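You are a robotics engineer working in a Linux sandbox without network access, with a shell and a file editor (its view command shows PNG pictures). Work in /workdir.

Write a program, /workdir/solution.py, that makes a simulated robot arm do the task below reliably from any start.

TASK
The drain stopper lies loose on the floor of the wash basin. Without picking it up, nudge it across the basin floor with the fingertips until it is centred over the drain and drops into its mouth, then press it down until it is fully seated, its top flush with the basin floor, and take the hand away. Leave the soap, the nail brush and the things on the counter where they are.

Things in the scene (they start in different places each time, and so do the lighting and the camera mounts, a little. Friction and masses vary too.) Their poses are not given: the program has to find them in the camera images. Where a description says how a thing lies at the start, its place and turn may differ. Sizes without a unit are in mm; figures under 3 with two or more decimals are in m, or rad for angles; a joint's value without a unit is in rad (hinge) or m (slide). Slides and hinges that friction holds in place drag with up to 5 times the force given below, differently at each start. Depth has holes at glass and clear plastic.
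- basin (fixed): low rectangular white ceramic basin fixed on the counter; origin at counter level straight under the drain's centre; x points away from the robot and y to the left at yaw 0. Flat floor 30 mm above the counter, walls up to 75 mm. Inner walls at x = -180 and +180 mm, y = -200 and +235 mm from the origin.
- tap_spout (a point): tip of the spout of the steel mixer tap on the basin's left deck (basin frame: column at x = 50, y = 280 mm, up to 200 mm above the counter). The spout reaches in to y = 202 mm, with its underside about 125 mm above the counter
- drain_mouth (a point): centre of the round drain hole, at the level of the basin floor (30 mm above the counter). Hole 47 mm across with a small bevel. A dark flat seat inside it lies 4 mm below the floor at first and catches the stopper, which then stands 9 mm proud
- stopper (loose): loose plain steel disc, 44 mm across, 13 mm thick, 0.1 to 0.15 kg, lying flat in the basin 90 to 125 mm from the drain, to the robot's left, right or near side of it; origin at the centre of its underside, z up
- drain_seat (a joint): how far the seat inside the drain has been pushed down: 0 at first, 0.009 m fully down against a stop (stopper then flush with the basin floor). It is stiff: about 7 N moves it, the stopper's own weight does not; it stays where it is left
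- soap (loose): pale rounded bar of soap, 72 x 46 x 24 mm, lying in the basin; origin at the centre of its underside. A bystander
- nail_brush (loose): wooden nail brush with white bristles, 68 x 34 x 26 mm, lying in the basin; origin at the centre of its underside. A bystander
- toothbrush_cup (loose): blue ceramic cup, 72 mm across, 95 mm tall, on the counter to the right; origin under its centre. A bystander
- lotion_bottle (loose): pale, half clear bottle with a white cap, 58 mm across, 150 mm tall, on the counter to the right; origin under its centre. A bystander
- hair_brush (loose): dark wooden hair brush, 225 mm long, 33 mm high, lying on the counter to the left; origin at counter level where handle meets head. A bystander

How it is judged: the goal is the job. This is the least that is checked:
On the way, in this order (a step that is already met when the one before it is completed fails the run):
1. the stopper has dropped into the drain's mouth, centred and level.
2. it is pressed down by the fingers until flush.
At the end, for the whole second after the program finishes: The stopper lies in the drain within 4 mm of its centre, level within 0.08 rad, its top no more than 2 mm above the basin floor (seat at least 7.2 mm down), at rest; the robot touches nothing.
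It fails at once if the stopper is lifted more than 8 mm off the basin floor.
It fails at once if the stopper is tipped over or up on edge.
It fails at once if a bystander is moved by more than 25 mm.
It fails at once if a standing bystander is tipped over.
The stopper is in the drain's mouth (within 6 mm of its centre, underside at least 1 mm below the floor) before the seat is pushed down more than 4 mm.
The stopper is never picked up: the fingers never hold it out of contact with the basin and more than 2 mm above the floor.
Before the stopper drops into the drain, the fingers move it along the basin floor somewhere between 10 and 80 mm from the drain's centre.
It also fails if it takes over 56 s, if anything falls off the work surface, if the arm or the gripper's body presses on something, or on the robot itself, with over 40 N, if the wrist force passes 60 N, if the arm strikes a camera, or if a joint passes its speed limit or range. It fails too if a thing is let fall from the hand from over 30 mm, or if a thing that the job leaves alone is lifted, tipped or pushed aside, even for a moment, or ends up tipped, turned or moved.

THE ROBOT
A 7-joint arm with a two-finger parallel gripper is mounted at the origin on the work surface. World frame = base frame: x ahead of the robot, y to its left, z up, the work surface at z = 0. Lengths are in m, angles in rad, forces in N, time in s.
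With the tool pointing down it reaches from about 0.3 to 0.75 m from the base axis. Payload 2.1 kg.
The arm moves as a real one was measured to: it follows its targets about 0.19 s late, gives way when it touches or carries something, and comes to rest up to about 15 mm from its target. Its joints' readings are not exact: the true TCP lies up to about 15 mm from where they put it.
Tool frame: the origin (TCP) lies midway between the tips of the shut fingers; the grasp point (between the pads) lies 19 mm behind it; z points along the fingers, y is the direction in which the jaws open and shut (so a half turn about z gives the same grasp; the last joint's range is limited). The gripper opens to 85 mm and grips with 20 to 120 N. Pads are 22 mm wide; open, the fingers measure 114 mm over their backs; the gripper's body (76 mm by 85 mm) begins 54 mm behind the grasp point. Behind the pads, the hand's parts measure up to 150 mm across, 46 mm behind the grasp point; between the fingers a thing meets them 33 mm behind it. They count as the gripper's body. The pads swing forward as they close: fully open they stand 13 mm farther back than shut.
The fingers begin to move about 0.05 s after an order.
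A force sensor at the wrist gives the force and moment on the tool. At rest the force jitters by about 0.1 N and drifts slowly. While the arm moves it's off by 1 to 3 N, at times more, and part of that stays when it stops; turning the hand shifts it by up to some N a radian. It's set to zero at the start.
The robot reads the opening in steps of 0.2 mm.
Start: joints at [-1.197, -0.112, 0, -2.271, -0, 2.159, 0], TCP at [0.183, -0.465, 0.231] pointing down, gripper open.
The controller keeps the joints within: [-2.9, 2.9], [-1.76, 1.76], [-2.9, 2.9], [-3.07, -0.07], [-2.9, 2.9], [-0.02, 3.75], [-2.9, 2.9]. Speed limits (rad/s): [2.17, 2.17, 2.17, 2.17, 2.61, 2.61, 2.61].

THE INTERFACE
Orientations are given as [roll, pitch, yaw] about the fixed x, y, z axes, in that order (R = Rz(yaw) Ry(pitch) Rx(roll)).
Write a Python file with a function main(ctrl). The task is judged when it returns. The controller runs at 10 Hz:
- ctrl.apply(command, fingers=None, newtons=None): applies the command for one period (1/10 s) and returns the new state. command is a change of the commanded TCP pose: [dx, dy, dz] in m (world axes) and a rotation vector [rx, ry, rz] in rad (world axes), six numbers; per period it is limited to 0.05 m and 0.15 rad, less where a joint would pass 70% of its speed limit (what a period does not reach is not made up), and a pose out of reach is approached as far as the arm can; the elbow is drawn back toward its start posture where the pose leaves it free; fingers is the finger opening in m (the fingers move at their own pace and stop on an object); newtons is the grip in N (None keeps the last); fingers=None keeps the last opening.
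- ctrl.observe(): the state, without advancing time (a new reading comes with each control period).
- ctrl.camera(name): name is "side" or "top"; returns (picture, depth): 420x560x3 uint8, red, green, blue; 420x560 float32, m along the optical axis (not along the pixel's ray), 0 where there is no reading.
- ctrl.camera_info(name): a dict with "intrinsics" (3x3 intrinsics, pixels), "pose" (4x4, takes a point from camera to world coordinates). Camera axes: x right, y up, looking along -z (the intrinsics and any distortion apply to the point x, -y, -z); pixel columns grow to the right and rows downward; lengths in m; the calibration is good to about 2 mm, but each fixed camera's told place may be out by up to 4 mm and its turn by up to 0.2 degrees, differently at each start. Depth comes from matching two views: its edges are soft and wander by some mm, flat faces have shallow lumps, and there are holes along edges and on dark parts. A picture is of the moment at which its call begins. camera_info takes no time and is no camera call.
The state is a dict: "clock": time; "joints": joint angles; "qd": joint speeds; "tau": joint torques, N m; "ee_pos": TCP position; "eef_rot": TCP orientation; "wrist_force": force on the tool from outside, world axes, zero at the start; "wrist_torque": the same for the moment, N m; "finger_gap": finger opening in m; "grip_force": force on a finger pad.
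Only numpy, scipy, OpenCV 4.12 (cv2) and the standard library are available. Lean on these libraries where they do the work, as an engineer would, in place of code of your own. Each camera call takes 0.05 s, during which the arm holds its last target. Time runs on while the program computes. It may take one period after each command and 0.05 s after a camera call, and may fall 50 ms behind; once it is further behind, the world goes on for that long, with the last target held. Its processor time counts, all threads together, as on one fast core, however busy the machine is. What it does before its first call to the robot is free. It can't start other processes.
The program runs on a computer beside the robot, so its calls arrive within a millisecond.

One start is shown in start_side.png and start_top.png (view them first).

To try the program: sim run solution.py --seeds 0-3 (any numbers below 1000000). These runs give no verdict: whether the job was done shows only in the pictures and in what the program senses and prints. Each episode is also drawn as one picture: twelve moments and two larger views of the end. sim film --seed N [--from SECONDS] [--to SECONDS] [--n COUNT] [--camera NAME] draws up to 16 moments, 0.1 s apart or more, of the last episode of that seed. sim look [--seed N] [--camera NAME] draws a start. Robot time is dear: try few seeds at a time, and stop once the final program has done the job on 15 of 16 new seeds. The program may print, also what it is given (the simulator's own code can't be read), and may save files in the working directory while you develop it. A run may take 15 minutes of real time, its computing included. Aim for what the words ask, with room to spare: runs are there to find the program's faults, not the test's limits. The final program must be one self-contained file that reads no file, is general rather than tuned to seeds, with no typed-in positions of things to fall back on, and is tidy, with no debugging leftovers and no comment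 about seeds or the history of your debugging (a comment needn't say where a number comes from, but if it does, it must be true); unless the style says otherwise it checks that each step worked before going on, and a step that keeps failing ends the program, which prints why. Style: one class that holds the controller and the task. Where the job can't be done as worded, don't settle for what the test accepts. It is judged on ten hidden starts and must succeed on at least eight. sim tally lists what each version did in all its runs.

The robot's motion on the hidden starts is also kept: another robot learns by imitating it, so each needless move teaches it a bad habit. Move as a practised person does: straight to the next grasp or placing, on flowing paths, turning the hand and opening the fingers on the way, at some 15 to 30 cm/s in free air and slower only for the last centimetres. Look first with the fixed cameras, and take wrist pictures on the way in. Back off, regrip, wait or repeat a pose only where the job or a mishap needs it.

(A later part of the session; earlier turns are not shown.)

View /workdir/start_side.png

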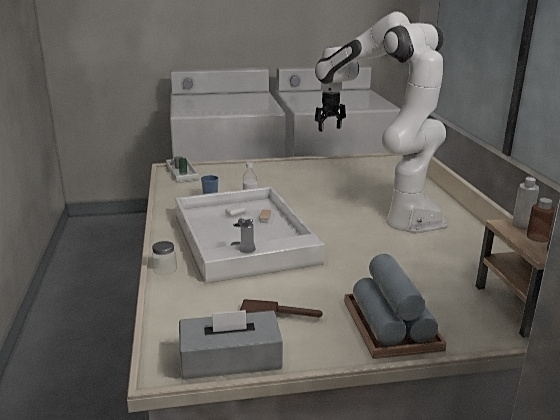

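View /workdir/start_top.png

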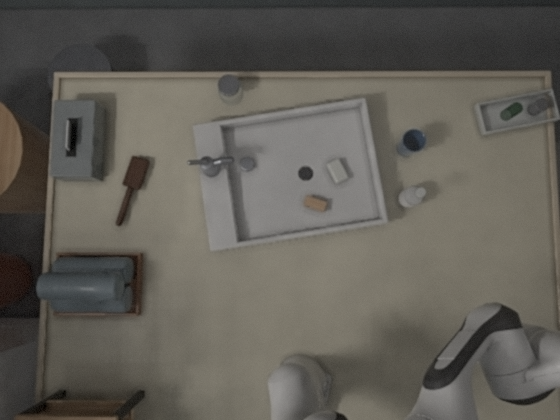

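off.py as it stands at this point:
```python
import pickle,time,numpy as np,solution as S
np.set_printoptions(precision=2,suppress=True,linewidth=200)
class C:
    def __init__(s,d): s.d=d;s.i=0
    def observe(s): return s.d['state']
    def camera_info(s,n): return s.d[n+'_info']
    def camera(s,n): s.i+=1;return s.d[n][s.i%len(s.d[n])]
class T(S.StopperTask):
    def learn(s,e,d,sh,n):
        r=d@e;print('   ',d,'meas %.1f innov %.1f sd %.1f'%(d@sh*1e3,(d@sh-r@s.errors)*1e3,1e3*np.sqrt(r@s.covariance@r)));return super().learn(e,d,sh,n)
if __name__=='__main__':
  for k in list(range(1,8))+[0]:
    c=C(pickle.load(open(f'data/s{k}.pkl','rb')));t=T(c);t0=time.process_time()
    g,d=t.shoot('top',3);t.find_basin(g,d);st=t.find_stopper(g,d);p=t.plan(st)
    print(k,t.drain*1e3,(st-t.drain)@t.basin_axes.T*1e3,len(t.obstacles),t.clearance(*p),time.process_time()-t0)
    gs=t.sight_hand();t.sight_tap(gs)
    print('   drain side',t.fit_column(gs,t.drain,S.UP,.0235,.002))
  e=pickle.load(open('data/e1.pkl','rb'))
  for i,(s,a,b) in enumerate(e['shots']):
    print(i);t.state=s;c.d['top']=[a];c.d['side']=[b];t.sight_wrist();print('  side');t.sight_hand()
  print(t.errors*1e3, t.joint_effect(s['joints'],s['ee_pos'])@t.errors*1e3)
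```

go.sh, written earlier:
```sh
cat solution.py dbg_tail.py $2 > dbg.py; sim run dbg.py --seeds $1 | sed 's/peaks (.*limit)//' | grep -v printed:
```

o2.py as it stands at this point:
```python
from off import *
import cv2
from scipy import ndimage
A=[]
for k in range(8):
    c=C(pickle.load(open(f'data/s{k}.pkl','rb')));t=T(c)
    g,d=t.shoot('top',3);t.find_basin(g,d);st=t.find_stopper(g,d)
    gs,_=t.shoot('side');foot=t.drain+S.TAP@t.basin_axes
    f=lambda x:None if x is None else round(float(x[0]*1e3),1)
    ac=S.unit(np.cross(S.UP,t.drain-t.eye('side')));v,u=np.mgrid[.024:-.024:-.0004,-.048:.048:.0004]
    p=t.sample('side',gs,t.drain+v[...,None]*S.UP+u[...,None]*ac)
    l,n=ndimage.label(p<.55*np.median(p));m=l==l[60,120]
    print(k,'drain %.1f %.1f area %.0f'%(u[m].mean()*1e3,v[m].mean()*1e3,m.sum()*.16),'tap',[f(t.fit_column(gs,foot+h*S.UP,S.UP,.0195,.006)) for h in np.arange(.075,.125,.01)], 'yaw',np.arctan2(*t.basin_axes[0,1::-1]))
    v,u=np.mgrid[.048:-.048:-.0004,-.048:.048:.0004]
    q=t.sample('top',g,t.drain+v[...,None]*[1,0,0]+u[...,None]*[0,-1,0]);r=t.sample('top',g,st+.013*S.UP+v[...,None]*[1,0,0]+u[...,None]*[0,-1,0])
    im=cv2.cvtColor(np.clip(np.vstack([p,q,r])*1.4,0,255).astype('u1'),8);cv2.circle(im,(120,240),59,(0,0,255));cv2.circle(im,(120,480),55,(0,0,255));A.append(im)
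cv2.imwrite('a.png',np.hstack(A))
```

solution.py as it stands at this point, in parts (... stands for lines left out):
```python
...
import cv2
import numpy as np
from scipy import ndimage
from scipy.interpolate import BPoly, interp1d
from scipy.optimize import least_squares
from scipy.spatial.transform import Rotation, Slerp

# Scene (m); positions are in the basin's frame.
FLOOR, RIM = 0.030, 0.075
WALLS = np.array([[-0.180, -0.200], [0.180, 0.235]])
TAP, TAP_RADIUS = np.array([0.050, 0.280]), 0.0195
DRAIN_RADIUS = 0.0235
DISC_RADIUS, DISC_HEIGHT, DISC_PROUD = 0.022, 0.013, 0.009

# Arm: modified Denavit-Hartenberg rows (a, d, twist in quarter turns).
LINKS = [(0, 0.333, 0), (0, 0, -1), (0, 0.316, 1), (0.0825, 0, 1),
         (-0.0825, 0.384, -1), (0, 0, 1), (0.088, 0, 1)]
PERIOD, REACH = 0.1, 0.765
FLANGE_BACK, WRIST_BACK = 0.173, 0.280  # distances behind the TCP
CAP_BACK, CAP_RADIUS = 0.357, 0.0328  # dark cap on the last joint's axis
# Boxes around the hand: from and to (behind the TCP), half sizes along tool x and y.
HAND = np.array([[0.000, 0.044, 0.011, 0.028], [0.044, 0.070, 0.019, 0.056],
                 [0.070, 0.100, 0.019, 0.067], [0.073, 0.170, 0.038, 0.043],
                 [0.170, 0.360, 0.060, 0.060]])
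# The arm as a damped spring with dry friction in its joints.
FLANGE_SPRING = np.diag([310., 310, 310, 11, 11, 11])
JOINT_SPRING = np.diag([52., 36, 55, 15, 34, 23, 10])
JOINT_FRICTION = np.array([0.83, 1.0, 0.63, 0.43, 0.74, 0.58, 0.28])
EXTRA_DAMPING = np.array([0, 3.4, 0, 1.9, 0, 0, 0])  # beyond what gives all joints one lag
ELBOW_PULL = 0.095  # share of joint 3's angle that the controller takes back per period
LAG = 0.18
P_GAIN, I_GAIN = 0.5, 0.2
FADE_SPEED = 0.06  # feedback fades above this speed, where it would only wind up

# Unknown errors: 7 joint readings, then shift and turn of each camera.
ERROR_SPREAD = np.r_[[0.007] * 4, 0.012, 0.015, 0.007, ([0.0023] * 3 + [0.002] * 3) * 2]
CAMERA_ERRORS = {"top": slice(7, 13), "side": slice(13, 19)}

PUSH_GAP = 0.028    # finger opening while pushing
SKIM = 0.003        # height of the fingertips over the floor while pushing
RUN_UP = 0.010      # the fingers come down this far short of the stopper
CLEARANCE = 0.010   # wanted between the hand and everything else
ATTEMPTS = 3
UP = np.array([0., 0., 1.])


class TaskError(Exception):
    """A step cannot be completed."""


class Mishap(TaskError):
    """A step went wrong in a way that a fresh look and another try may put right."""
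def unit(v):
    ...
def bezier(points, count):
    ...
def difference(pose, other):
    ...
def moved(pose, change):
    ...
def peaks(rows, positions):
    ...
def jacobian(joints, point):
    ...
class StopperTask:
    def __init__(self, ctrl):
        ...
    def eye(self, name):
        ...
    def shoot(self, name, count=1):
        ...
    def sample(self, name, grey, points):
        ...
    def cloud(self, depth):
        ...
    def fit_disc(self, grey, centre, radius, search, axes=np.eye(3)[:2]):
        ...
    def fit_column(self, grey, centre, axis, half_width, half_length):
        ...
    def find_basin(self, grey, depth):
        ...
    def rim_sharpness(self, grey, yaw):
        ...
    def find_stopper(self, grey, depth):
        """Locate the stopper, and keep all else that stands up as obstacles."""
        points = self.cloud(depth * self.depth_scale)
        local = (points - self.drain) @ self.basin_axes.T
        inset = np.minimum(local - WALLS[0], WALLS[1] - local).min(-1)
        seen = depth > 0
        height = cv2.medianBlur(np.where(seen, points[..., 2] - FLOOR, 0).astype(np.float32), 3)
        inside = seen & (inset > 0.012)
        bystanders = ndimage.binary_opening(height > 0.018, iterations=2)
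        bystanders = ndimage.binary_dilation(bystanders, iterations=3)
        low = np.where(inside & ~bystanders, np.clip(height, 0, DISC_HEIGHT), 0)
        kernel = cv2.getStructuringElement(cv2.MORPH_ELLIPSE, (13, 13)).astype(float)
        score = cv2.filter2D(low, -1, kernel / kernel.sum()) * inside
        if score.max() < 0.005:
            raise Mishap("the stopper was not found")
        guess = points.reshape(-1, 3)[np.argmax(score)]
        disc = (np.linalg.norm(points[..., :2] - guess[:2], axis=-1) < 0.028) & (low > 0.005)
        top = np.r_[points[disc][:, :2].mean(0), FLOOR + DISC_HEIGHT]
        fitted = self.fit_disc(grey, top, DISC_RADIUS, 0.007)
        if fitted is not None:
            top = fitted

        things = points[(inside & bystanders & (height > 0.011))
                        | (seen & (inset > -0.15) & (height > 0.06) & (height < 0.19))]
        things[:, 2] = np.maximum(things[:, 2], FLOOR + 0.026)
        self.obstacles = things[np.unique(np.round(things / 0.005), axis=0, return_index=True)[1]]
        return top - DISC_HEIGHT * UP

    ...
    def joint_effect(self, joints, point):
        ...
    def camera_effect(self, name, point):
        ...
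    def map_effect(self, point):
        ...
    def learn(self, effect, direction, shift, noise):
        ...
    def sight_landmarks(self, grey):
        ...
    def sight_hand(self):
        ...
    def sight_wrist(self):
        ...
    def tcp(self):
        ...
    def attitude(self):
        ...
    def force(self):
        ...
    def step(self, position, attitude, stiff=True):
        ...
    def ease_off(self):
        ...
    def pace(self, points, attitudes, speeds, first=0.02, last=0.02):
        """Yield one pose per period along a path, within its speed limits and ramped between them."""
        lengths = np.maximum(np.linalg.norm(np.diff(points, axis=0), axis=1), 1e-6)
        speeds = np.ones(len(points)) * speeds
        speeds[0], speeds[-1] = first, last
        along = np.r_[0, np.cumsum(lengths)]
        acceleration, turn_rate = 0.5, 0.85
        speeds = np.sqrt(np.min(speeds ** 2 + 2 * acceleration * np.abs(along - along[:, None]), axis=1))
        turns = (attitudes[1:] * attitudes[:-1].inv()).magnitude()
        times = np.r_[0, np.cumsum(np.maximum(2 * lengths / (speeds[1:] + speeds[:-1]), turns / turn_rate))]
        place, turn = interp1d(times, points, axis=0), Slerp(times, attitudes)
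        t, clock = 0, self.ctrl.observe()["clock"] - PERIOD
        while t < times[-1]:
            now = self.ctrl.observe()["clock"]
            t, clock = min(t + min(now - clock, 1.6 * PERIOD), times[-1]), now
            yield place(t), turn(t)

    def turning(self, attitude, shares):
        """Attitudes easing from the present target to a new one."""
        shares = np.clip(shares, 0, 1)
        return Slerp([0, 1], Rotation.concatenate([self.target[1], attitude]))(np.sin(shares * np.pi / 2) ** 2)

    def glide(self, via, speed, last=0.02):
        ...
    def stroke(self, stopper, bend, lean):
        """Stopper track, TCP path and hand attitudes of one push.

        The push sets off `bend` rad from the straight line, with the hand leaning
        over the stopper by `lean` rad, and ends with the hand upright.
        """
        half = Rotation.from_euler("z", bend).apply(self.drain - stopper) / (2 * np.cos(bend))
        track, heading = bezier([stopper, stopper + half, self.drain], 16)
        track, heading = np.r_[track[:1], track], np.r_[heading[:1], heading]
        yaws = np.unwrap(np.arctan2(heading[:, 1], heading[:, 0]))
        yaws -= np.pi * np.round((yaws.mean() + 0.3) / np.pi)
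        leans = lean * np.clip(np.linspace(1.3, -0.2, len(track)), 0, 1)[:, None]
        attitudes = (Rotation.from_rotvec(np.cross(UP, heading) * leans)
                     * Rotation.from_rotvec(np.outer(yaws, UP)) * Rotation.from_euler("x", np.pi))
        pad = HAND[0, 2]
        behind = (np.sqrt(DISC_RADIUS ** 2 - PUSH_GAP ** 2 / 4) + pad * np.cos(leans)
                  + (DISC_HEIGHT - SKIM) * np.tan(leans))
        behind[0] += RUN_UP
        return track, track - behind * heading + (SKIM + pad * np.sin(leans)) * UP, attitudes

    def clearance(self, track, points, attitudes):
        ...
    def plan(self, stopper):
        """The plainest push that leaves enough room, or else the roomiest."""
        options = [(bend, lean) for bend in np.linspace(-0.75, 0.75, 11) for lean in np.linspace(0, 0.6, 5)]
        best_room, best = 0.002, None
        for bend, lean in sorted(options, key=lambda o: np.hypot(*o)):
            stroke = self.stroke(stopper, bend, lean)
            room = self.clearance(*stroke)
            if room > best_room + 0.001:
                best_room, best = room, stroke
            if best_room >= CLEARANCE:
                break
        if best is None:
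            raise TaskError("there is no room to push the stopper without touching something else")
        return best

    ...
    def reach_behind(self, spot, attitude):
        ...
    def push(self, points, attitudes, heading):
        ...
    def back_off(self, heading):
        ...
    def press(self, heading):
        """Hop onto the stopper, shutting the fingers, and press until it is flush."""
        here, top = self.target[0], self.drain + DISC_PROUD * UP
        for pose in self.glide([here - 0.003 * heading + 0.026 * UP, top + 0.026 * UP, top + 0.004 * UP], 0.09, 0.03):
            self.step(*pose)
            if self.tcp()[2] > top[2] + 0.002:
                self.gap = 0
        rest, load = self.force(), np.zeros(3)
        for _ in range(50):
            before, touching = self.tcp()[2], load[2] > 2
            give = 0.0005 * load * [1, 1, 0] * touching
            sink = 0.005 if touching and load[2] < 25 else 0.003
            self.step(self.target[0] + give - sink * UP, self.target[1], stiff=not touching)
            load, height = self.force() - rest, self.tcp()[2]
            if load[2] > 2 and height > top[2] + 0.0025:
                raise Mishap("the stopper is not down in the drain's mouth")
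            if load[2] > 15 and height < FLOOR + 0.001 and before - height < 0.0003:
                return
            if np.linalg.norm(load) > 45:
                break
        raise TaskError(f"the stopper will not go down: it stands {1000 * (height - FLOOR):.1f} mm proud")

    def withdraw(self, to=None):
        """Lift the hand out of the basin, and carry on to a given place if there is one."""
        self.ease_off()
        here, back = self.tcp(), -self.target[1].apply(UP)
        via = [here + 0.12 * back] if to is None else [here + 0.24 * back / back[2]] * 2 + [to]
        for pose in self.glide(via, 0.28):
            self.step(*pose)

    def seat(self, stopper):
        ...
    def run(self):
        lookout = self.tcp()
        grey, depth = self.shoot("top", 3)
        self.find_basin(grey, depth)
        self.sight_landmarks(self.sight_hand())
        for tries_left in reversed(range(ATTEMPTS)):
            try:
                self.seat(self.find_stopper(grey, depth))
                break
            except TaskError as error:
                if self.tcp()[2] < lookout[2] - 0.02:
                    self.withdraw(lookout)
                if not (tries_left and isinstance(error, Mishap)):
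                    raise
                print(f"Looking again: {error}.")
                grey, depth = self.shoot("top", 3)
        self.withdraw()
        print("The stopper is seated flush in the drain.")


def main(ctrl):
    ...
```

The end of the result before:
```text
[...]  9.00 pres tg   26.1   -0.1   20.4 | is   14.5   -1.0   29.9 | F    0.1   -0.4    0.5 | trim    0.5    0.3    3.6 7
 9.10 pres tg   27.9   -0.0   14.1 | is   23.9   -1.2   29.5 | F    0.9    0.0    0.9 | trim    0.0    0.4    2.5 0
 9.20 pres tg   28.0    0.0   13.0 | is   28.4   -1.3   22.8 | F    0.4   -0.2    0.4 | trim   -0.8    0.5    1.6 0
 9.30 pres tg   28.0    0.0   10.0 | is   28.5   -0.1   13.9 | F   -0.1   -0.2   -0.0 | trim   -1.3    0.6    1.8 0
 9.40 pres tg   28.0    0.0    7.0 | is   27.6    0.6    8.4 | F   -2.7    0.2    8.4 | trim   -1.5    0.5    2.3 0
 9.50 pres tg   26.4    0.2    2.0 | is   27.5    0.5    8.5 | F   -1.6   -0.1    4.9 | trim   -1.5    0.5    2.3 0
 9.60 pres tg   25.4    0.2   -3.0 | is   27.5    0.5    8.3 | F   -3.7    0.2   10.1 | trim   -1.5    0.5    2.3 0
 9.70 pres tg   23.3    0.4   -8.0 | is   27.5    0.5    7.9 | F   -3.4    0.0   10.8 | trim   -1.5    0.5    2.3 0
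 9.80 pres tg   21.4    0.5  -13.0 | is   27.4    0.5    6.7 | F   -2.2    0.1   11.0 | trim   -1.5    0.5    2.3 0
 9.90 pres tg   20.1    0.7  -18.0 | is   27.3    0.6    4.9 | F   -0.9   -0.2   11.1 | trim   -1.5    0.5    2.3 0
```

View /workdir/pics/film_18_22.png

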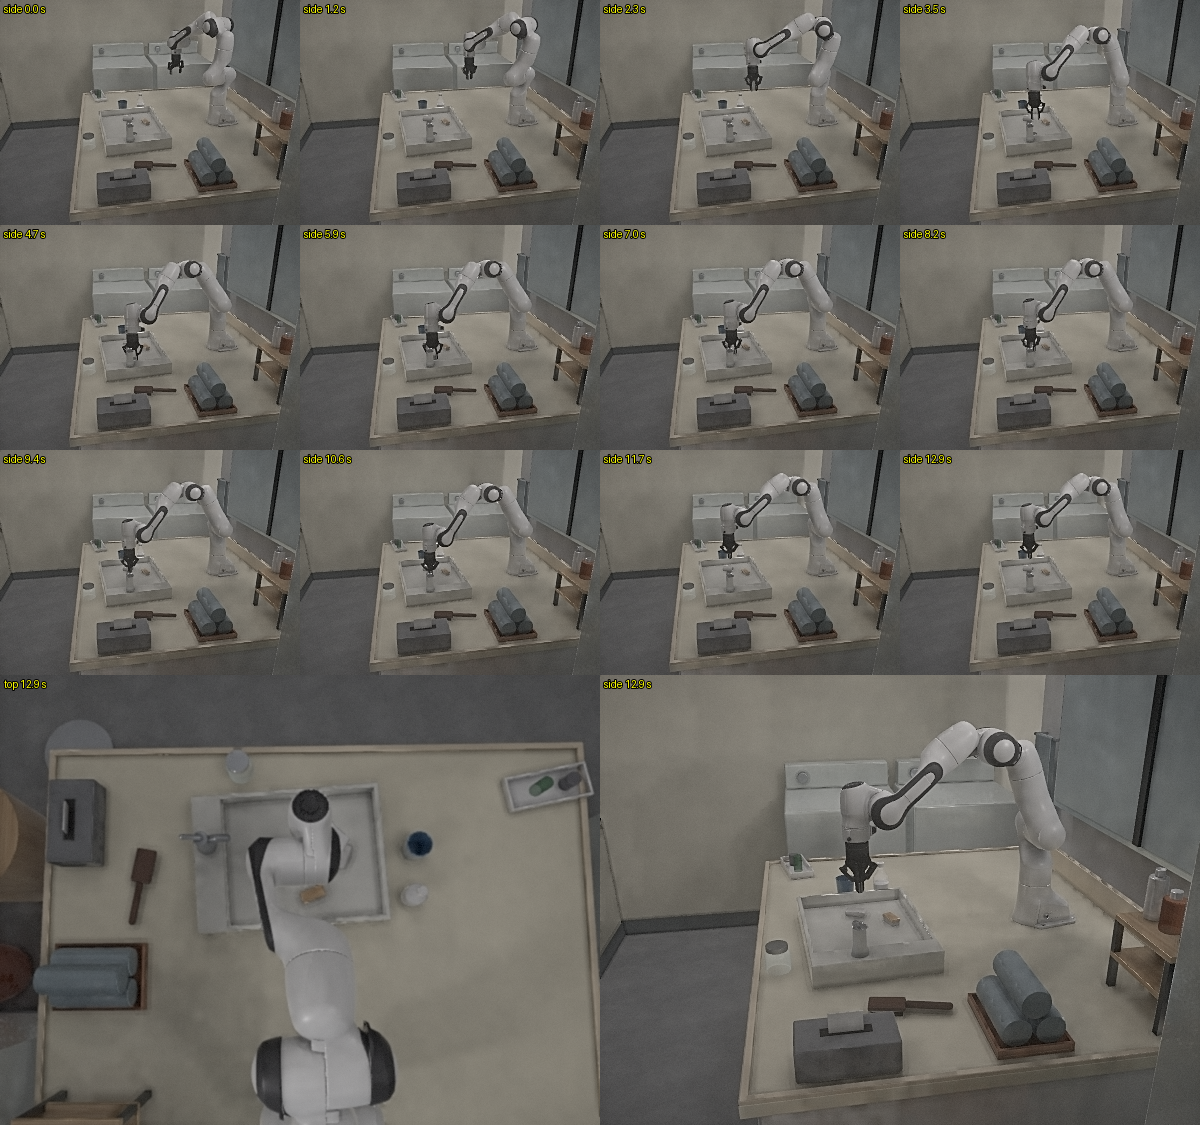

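```bash
cd /workdir; python - <<'E'
s=open('solution.py').read()
s=s.replace("DRAIN_RADIUS = 0.0235","SPOUT, SPOUT_UNDERSIDE = np.array([0.050, 0.202]), 0.125\nBYSTANDER_HEIGHT = 0.026\nDRAIN_RADIUS = 0.0235")
s=s.replace('''FLOOR + 0.026)
''','''FLOOR + BYSTANDER_HEIGHT)
        undersides = np.minimum(things, [np.inf, np.inf, SPOUT_UNDERSIDE])
        spout = self.drain + np.linspace(SPOUT, TAP, 16) @ self.basin_axes + (SPOUT_UNDERSIDE - FLOOR) * UP
        things = np.r_[things, undersides, spout]
''')
s=s.replace("load[2] > 15 and height < FLOOR + 0.001 ","load[2] > 15 and height < FLOOR + 0.0015 ")
i=s.index("    def withdraw");j=s.index("    def seat")
s=s[:i]+'''    def withdraw(self, to):
        """Draw the hand out of the basin along its fingers, curving off to a place above."""
        self.ease_off()
        here, back = self.tcp(), -self.target[1].apply(UP)
        corner = here + back * (to[2] - here[2]) / back[2]
        for pose in self.glide([corner, corner, to], 0.28):
            self.step(*pose)

'''+s[j:]
s=s.replace("        self.withdraw()\n","        self.withdraw(np.r_[self.drain[:2] + 0.16 * unit((lookout - self.drain)[:2]), lookout[2]])\n")
open('solution.py','w').write(s)
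E
cat > o4.py <<'E'
from off import *
for k in (0,1,5):
    c=C(pickle.load(open(f'data/s{k}.pkl','rb')));t=S.StopperTask(c)
    g,d=t.shoot('top',3);t.find_basin(g,d);t.find_stopper(g,d);print(k,t.drain)
    o=t.obstacles;l=np.c_[(o-t.drain)@t.basin_axes.T,o[:,2]]*1e3;m=(l[:,2]>128)&(l[:,1]>150)&(l[:,1]<225);print('spout',l[m].min(0),l[m].max(0))
    last=[];os_=t.stroke
    def st(s,b,le):r=os_(s,b,le);last.append((r,b,le));return r
    t.stroke=st
    for x in(120,85,50,10,-60,-120):
        row=''
        for y in(178,160,140,100,0,-80,-140):
            s=t.drain+np.array([x,y])@t.basin_axes/1e3
            if np.hypot(x,y)<50 or np.linalg.norm(o[o[:,2]<.07][:,:2]-s[:2],axis=1).min()<.035:row+=' '*24;continue
            try:r=t.plan(s)
            except S.TaskError:row+='%-24s'%'NONE';continue
            b,le=[p[1:] for p in last if p[0] is r][0];spot=r[1][0];back=-r[2][0].apply(S.UP);start=t.target[0]
            gate,over=(spot+back*h/back[2] for h in(.055,.21));cv,_=S.bezier([start,np.r_[(start+over)[:2]/2,over[2]],over,gate],60);at=t.turning(r[2][0],np.arange(60)/50)
            loc=(o-cv[:,None])@at.as_matrix()*[1,1,-1]
            ap=min(np.linalg.norm(np.maximum(abs(loc-[0,0,(f+bk)/2])-[hx,hy,(bk-f)/2],0),axis=-1).min() for f,bk,hx,hy in S.HAND)
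            row+='%-24s'%('b%.2f l%.2f r%.0f a%.0f'%(b,le,t.clearance(*r)*1e3,ap*1e3))
        print('%5d'%x,row)
E
OMP_NUM_THREADS=1 python o4.py
```

```text
0 [0.5  0.   0.03]
spout [ 44.71 207.38 128.98] [ 59.61 224.08 154.95]
  120 b0.60 l0.45 r4 a21      b0.60 l0.45 r17 a34     b0.15 l0.00 r10 a31     b0.45 l0.00 r14 a45     b0.00 l0.00 r11 a90     b-0.45 l0.00 r11 a71    b-0.75 l0.00 r10 a68    
   85 NONE                    b0.60 l0.60 r8 a38      b0.00 l0.45 r13 a27     b0.00 l0.00 r26 a32     b0.00 l0.00 r27 a95     b-0.15 l0.00 r11 a48    b-0.60 l0.00 r8 a55     
   50 NONE                    b0.00 l0.60 r8 a34      b0.00 l0.45 r15 a42     b0.00 l0.00 r15 a26     b0.00 l0.00 r27 a78                                                     
   10 NONE                    b-0.30 l0.45 r11 a38    b0.00 l0.30 r11 a39     b0.00 l0.00 r30 a38                                                                             
  -60 b0.75 l0.00 r9 a86      b0.00 l0.00 r19 a52     b0.00 l0.00 r23 a60     b0.00 l0.00 r21 a82                             b0.30 l0.00 r11 a39     b0.60 l0.00 r7 a60      
 -120 b0.75 l0.00 r6 a141     b-0.15 l0.00 r12 a116   b-0.15 l0.00 r10 a121   b0.60 l0.00 r9 a79                              NONE                    b0.00 l0.00 r5 a113     
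1 [0.46 0.08 0.03]
spout [ 42.76 210.11 130.04] [ 58.87 224.77 157.93]
  120 b0.60 l0.45 r4 a22      b0.30 l0.45 r13 a26     b0.15 l0.00 r10 a32     b0.45 l0.00 r14 a46     b0.00 l0.00 r11 a122    b-0.45 l0.00 r11 a87    b-0.75 l0.00 r10 a63    
   85 NONE                    b0.60 l0.60 r13 a40     b0.45 l0.45 r14 a44     b0.15 l0.00 r11 a31     b0.00 l0.00 r24 a111    b0.00 l0.00 r40 a91     b0.60 l0.00 r14 a63     
   50 NONE                    b0.60 l0.60 r7 a35                                                      b0.00 l0.00 r24 a82     b0.00 l0.00 r47 a102    b0.75 l0.00 r13 a61     
   10 NONE                                                                                                                    b0.00 l0.00 r36 a110    b0.00 l0.00 r9 a57      
  -60 b-0.45 l0.00 r3 a29     b-0.60 l0.00 r9 a34     b-0.45 l0.00 r6 a44     b-0.45 l0.00 r9 a41                             b0.00 l0.00 r22 a77     b-0.75 l0.00 r15 a94    
 -120 NONE                    b-0.15 l0.00 r11 a114   b-0.15 l0.00 r9 a117    b0.00 l0.00 r4 a76                              b-0.60 l0.00 r11 a53    b-0.75 l0.00 r8 a106    
5 [0.6  0.03 0.03]
spout [ 44.15 212.34 128.06] [ 64.69 224.95 153.61]
  120 b0.60 l0.45 r4 a24      b0.15 l0.60 r10 a31     b0.30 l0.15 r14 a30     b0.45 l0.00 r14 a48     b0.00 l0.00 r11 a82     b-0.45 l0.00 r11 a82    b-0.75 l0.00 r10 a82    
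   85 NONE                    b0.60 l0.60 r12 a40     b0.15 l0.30 r10 a20     b0.00 l0.00 r26 a36     b0.00 l0.00 r36 a81     b0.00 l0.00 r21 a67     b-0.60 l0.00 r10 a57    
   50 NONE                    b0.15 l0.60 r9 a36      b0.00 l0.45 r15 a42     b0.00 l0.00 r15 a31     b0.00 l0.00 r36 a81                                                     
   10 NONE                    b-0.30 l0.45 r11 a38    b0.00 l0.30 r11 a39     b0.00 l0.00 r30 a44                                                                             
  -60 b0.75 l0.00 r9 a85      b0.00 l0.00 r19 a54     b0.00 l0.00 r26 a62     b0.00 l0.00 r22 a72                                                                             
 -120 b0.75 l0.00 r6 a117     b-0.15 l0.00 r12 a115   b-0.15 l0.00 r10 a115   b0.60 l0.00 r9 a52                              b0.15 l0.00 r5 a86      b0.45 l0.00 r5 a59
```

```bash
cd /workdir; python - <<'E'
s=open('solution.py').read()
s=s.replace('''[0.073, 0.170, 0.038, 0.043],
                 [0.170''','''[0.073, 0.095, 0.029, 0.043],
                 [0.095, 0.170, 0.038, 0.043], [0.170''')
s=s.replace("RUN_UP = 0.010","RUN_UP = 0.008")
s=s.replace('''half = Rotation.from_euler("z", bend).apply(self.drain - stopper) / (2 * np.cos(bend))''','''leg = 0.35 * Rotation.from_euler("z", bend).apply(self.drain - stopper)''').replace("stopper + half","stopper + leg")
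s=s.replace("np.linspace(-0.75, 0.75, 11) for lean in np.linspace(0, 0.6, 5)","np.linspace(-1.2, 1.2, 13) for lean in np.linspace(0, 0.9, 7)").replace("best_room, best = 0.002, None","best_room, best = 0, None")
open('solution.py','w').write(s)
E
OMP_NUM_THREADS=1 python o4.py; for s in $(seq 48 127); do sim look --seed $s --camera top; done | sed 's/picture: //' > looks.txt; python -c "
import cv2,numpy as np
I=[cv2.putText(cv2.imread(f.strip())[90:280,180:390].copy(),str(k+48),(5,20),0,.6,(0,255,255)) for k,f in enumerate(open('looks.txt'))]
cv2.imwrite('a.png',np.vstack([np.hstack(I[r*10:r*10+10]) for r in range(8)]))"
```

View /workdir/a.png

```text
0 [0.5  0.   0.03]
spout [ 44.71 207.38 128.98] [ 59.61 224.08 154.95]
  120 b0.60 l0.60 r7 a37      b0.40 l0.60 r17 a40     b0.20 l0.00 r13 a30     b0.40 l0.00 r14 a47     b0.00 l0.00 r13 a91     b-0.40 l0.00 r11 a72    b-0.60 l0.00 r10 a69    
   85 NONE                    b0.60 l0.45 r10 a30     b0.20 l0.30 r12 a24     b0.00 l0.00 r26 a32     b0.00 l0.00 r27 a95     b-0.20 l0.00 r11 a46    b-1.00 l0.00 r6 a43     
   50 NONE                    b1.00 l0.75 r11 a35     b0.00 l0.30 r16 a34     b0.00 l0.00 r18 a35     b0.00 l0.00 r27 a77                                                     
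   10 b-1.00 l0.45 r8 a30     b0.00 l0.45 r13 a33     b0.00 l0.15 r10 a26     b0.00 l0.00 r30 a49                                                                             
  -60 b0.80 l0.00 r11 a89     b0.00 l0.00 r21 a52     b0.00 l0.00 r23 a60     b0.00 l0.00 r21 a82                             b0.40 l0.00 r12 a37     b1.20 l0.00 r7 a42      
 -120 b1.00 l0.00 r12 a132    b-0.20 l0.00 r15 a113   b-0.20 l0.00 r13 a119   b0.60 l0.00 r11 a77                             b-0.80 l0.00 r5 a38     b0.00 l0.00 r6 a112     
1 [0.46 0.08 0.03]
spout [ 42.76 210.11 130.04] [ 58.87 224.77 157.93]
  120 b0.60 l0.45 r6 a24      b0.40 l0.45 r12 a30     b0.20 l0.00 r12 a30     b0.40 l0.00 r14 a48     b0.00 l0.00 r13 a122    b-0.40 l0.00 r11 a87    b-0.60 l0.00 r10 a62    
   85 b0.60 l0.60 r3 a28      b0.80 l0.45 r10 a37     b0.80 l0.15 r12 a30     b0.20 l0.00 r11 a30     b0.00 l0.00 r24 a109    b0.00 l0.00 r42 a92     b0.60 l0.00 r15 a64     
   50 NONE                    NONE                                                                    b0.00 l0.00 r24 a80     b0.00 l0.00 r47 a104    b-0.40 l0.00 r12 a63    
   10 NONE                                                                                                                    b0.00 l0.00 r36 a111    b0.00 l0.00 r11 a68     
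  -60 b-1.20 l0.00 r4 a43     b-1.20 l0.00 r6 a45     b-1.00 l0.00 r7 a39     b-0.80 l0.00 r11 a35                            b0.00 l0.00 r22 a76     b0.40 l0.00 r13 a77     
 -120 b-0.60 l0.00 r8 a93     b-0.20 l0.00 r10 a111   b-0.20 l0.00 r10 a114   b0.40 l0.00 r7 a62                              b-0.60 l0.00 r13 a52    b0.60 l0.00 r10 a105    
5 [0.6  0.03 0.03]
spout [ 44.15 212.34 128.06] [ 64.69 224.95 153.61]
  120 b0.60 l0.60 r7 a37      b0.40 l0.45 r12 a30     b0.20 l0.15 r12 a33     b0.40 l0.00 r14 a51     b0.00 l0.00 r13 a82     b-0.40 l0.00 r11 a82    b-0.60 l0.00 r10 a86    
   85 NONE                    b0.40 l0.60 r10 a37     b0.20 l0.30 r12 a24     b0.00 l0.00 r26 a37     b0.00 l0.00 r36 a81     b0.00 l0.00 r21 a66     b-0.60 l0.00 r12 a56    
   50 NONE                    b0.20 l0.45 r11 a29     b0.00 l0.30 r16 a34     b0.00 l0.00 r18 a37     b0.00 l0.00 r36 a81                                                     
   10 b-1.20 l0.45 r14 a28    b0.00 l0.45 r13 a33     b0.00 l0.15 r10 a26     b0.00 l0.00 r32 a51                                                                             
  -60 b0.80 l0.00 r11 a87     b0.00 l0.00 r21 a54     b0.00 l0.00 r26 a62     b0.00 l0.00 r22 a70                                                                             
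 -120 b1.00 l0.00 r12 a110    b-0.20 l0.00 r15 a113   b-0.20 l0.00 r12 a115   b0.60 l0.00 r11 a51                             b-0.40 l0.00 r9 a67     b0.60 l0.00 r10 a59
```

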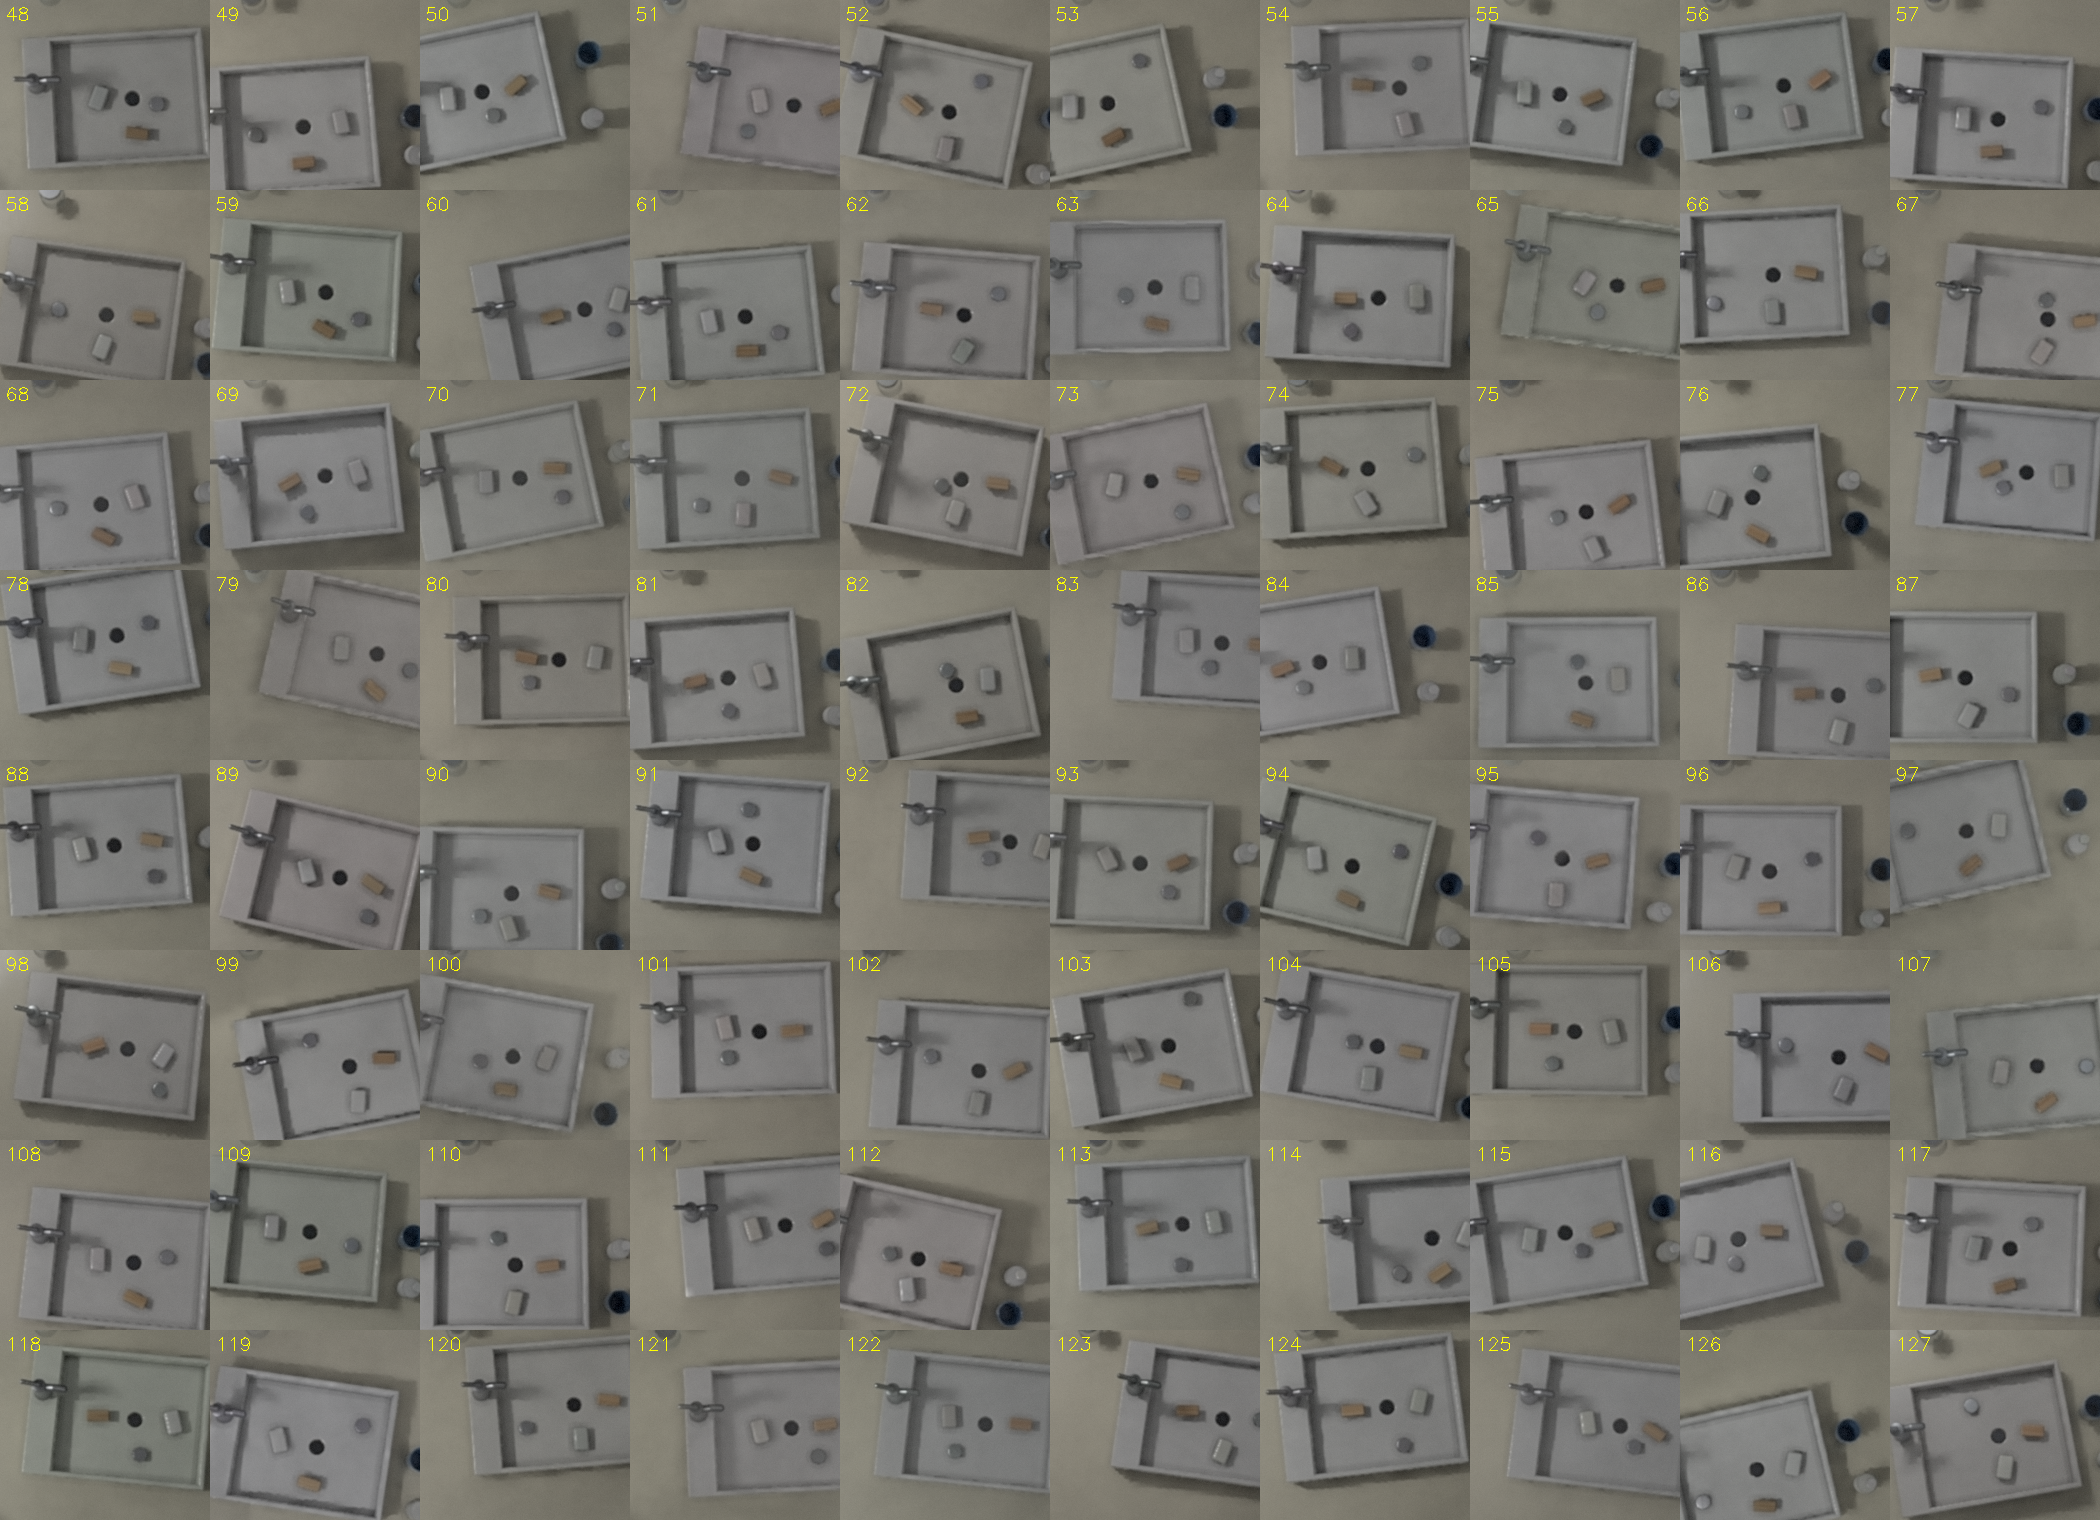

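```bash
cd /workdir; rm pics/look*; python - <<'E'
s=open('solution.py').read()
i=s.index('        """Attitudes easing');j=s.index("    def glide")
s=s[:i]+'''        """Attitudes easing from the present target to a new one, never through the last joint's stop."""
        first, last = ((a * DOWNWARD).as_euler("xyz") for a in (self.target[1], attitude))
        eased = np.sin(np.clip(shares, 0, 1) * np.pi / 2) ** 2
        return Rotation.from_euler("xyz", first + np.outer(eased, last - first)) * DOWNWARD

'''+s[j:]
s=s.replace('* Rotation.from_euler("x", np.pi))','* DOWNWARD)').replace("UP = np.array([0., 0., 1.])\n","UP = np.array([0., 0., 1.])\nDOWNWARD = Rotation.from_euler(\"x\", np.pi)\n")
s=s.replace("        yaws -= np.pi * np.round((yaws.mean() + 0.3) / np.pi)\n","        easy_yaw = np.arctan2(stopper[1], stopper[0]) / 2 - 0.2\n        yaws -= np.pi * np.round(((yaws[0] + yaws[-1]) / 2 - easy_yaw) / np.pi)\n")
s=s.replace("turn_rate = 0.5, 0.85","turn_rate = 0.5, 1.1")
open('solution.py','w').write(s)
E
sh go.sh 97,106,103,82,77,125
```

```text
seed 97: ran (14.62 s, 0.23 s of it while the program computed)
  : {'wrist_N': 26.03, 'joint_speed': 0.32}
    stopper [ 37. 172.] drain [643.  92.] bend 0.20 lean 0.60 room 10.6
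      reach_behind None t=5.6 pos [-1.3 -0.6 -3.8] F [ 5.5 -4.2  8.5] off [-7.1  5.9 -1.3]
      push None t=9.2 pos [2.4 0.3 0.4] F [-3.6 -0.7 -0.4] off [-6.7  1.7 -3.1]
      back_off None t=9.6 pos [-0.9  0.1  1.5] F [ 0.1 -0.2  0.1] off [-6.7  1.7 -3.1]
      press None t=11.6 pos [2.2 0.9 1.4] F [ 2.  -3.8 25.5] off [-6.6  1.9 -3.1]
    The stopper is seated flush in the drain.
      id 83975 5.8/7.0 -0.2/4.6 2.7/4.0 2.5/2.4 -0.4/1.3 0.3/1.4 -0.6/1.2 14.0/1.3! 0.8/4.6 0.1/1.4 3.8/4.3 1.0/1.8 0.3/1.2 0.8/1.0 0.1/1.0
seed 106: ran (14.28 s, 0.68 s of it while the program computed)
  : {'wrist_N': 24.9, 'joint_speed': 0.45}
    stopper [ 37. 160.] drain [ 536. -136.] bend -0.20 lean 0.45 room 7.6
      reach_behind None t=5.6 pos [-1.4  0.3 -4.4] F [ 1.7 -1.6  2.1] off [-4.7  5.2 -3.6]
      push None t=9.1 pos [ 3.  -0.4  1. ] F [-2.5  0.3  0.1] off [-5.2  4.5 -3.2]
      back_off None t=9.5 pos [ 0.3 -0.3  0.9] F [0.9 0.3 0.1] off [-5.2  4.4 -3.2]
      press None t=11.3 pos [1.2 0.  0.7] F [ 0.1 -4.5 21.9] off [-5.   4.7 -3.3]
    The stopper is seated flush in the drain.
      id 39978 2.2/7.0 1.1/4.7 -3.9/4.7 -0.7/2.7 1.6/3.0 0.3/2.0 0.3/1.3 0.2/1.3 0.6/1.2 -0.4/1.2 0.6/1.2 0.5/1.2 1.4/3.0 0.6/1.2 12.8/1.4! 2.5/1.0 1.4/0.9 0.4/1.1 14.8/1.3! 1.4/0.9 0.9/0.9
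seed 103: ran (13.42 s, 0.32 s of it while the program computed)
  : {'wrist_N': 26.6, 'joint_speed': 0.36}
    stopper [128. -91.] drain [552. -19.] bend -0.80 lean 0.00 room 15.2
      reach_behind None t=4.7 pos [ 0.   0.5 -5.7] F [ 5.5  0.2 12.1] off [-6.4 12.  -8.2]
      push None t=8.1 pos [1.8 1.9 0.9] F [-2.2  1.2 -0.2] off [-6.4 10.3 -4.6]
      back_off None t=8.5 pos [-3.2  2.1  1.8] F [ 0.1 -0.3  0.3] off [-6.4 10.3 -4.7]
      press None t=10.4 pos [-0.1  0.2 -0.7] F [ 6.8  0.  23.7] off [-6.5 10.  -4.6]
    The stopper is seated flush in the drain.
      id 70140 1.2/7.0 -1.0/2.2 1.2/4.6 -8.9/5.4 2.2/2.2 0.5/2.1 1.2/2.1 0.0/1.1 0.2/1.1 -1.0/1.2 1.7/1.4 0.2/1.0 0.3/1.0 -0.5/1.1 1.5/1.3 2.7/3.2 -1.2/1.2 -2.1/1.2 0.5/1.0 -0.9/1.0 -1.1/1.1 -0.9/1.1 0.4/0.9 -0.8/0.9
seed 82: ran (11.75 s, 0.05 s of it while the program computed)
  : {'wrist_N': 23.99, 'joint_speed': 0.32}
    stopper [46. 18.] drain [494.  -1.] bend 0.00 lean 0.00 room 36.8
      reach_behind None t=4.5 pos [-0.9  0.2 -4. ] F [ 1.2 -2.3  5.9] off [-13.6   4.5  -5.3]
      push None t=6.7 pos [4.1 0.  1. ] F [-3.  -0.1 -0.1] off [-13.2   4.2  -4.2]
      back_off None t=7.0 pos [-0.7  0.2  1.5] F [-0.5  0.1  0.1] off [-13.2   4.3  -4.2]
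      press None t=8.8 pos [-0.7 -0.4 -0.5] F [ 4.8 -3.3 21.6] off [-13.2   4.2  -4.2]
    The stopper is seated flush in the drain.
      id 17436 0.8/7.0 -0.8/2.2 5.1/4.6 -5.1/5.1 1.1/2.5 3.4/2.8 3.1/2.0 0.2/1.0 0.3/1.1 -0.9/1.2 1.3/1.4 0.3/0.9 0.1/1.0 -0.4/1.2 0.9/1.3 1.0/2.5 0.4/1.1 0.2/0.9 -0.1/0.9 0.3/1.1 0.1/0.8 -0.0/0.8
seed 77: ran (11.8 s)
  : {'wrist_N': 22.85, 'joint_speed': 0.33}
    stopper [-56.  66.] drain [596. -54.] bend 0.00 lean 0.00 room 19.9
      reach_behind None t=4.2 pos [ 0.2 -0.2 -1. ] F [-3.6 -3.5 19.8] off [-3.8  4.3 -1.7]
      push None t=6.7 pos [ 4.  -0.5 -0.3] F [-2.1 -0.5  0.6] off [-3.   7.7 -3.9]
      back_off None t=7.0 pos [ 1.8 -0.2 -0.9] F [ 0.4  0.  -0.2] off [-3.   7.7 -3.9]
      press None t=8.8 pos [-0.6 -0.2  0.2] F [-2.4 -3.2 21.1] off [-2.7  7.9 -4. ]
    The stopper is seated flush in the drain.
      id 21022 4.2/7.0 3.0/4.7 -1.3/1.4 1.9/4.9 0.5/2.5 3.7/3.1 2.4/2.0 -1.1/1.0 -1.0/1.1 -0.5/1.2 0.6/1.4 -2.0/0.9 -1.1/1.0 -0.7/1.2 0.1/1.3 -2.0/2.2 0.3/1.1 -0.3/1.1 -1.5/0.9 -0.2/0.8 -0.1/1.1 0.1/1.1 -1.1/0.8 -0.2/0.8
seed 125: ran (11.5 s)
  : {'wrist_N': 22.57, 'joint_speed': 0.29}
    stopper [-60. -50.] drain [ 554. -108.] bend 0.00 lean 0.00 room 18.3
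      reach_behind None t=4.0 pos [ 0.3  0.5 -3.4] F [-5.   9.7 15.4] off [-6.7  3.6 -4.2]
      push None t=6.3 pos [ 0.9 -1.9 -0.8] F [-3.1 -0.4 -0.1] off [-7.1  2.7 -4.1]
      back_off None t=6.7 pos [-2.1 -0.8 -1.6] F [-0.2  0.  -0.1] off [-7.1  2.7 -4.1]
      press None t=8.5 pos [ 0.3  1.2 -0.3] F [-2.7  3.3 20.7] off [-7.2  2.5 -4.3]
    The stopper is seated flush in the drain.
      id 91129 3.9/7.0 1.7/2.2 0.7/4.7 -1.0/1.4 -1.5/4.5 -0.2/2.3 1.9/2.2 0.2/1.0 -0.0/1.0 0.1/1.5 1.4/1.7 0.2/0.9 0.1/1.0 -0.3/1.2 0.4/2.4 0.2/1.1 0.2/0.9 0.2/0.9 0.1/1.1 0.3/1.2 0.3/0.9 0.2/0.8
seed 77 drawn, picture: /workdir/pics/film_24_77.png
seed 82 drawn, picture: /workdir/pics/film_24_82.png
seed 97 drawn, picture: /workdir/pics/film_24_97.png
seed 103 drawn, picture: /workdir/pics/film_24_103.png
seed 106 drawn, picture: /workdir/pics/film_24_106.png
seed 125 drawn, picture: /workdir/pics/film_24_125.png
6 run
```

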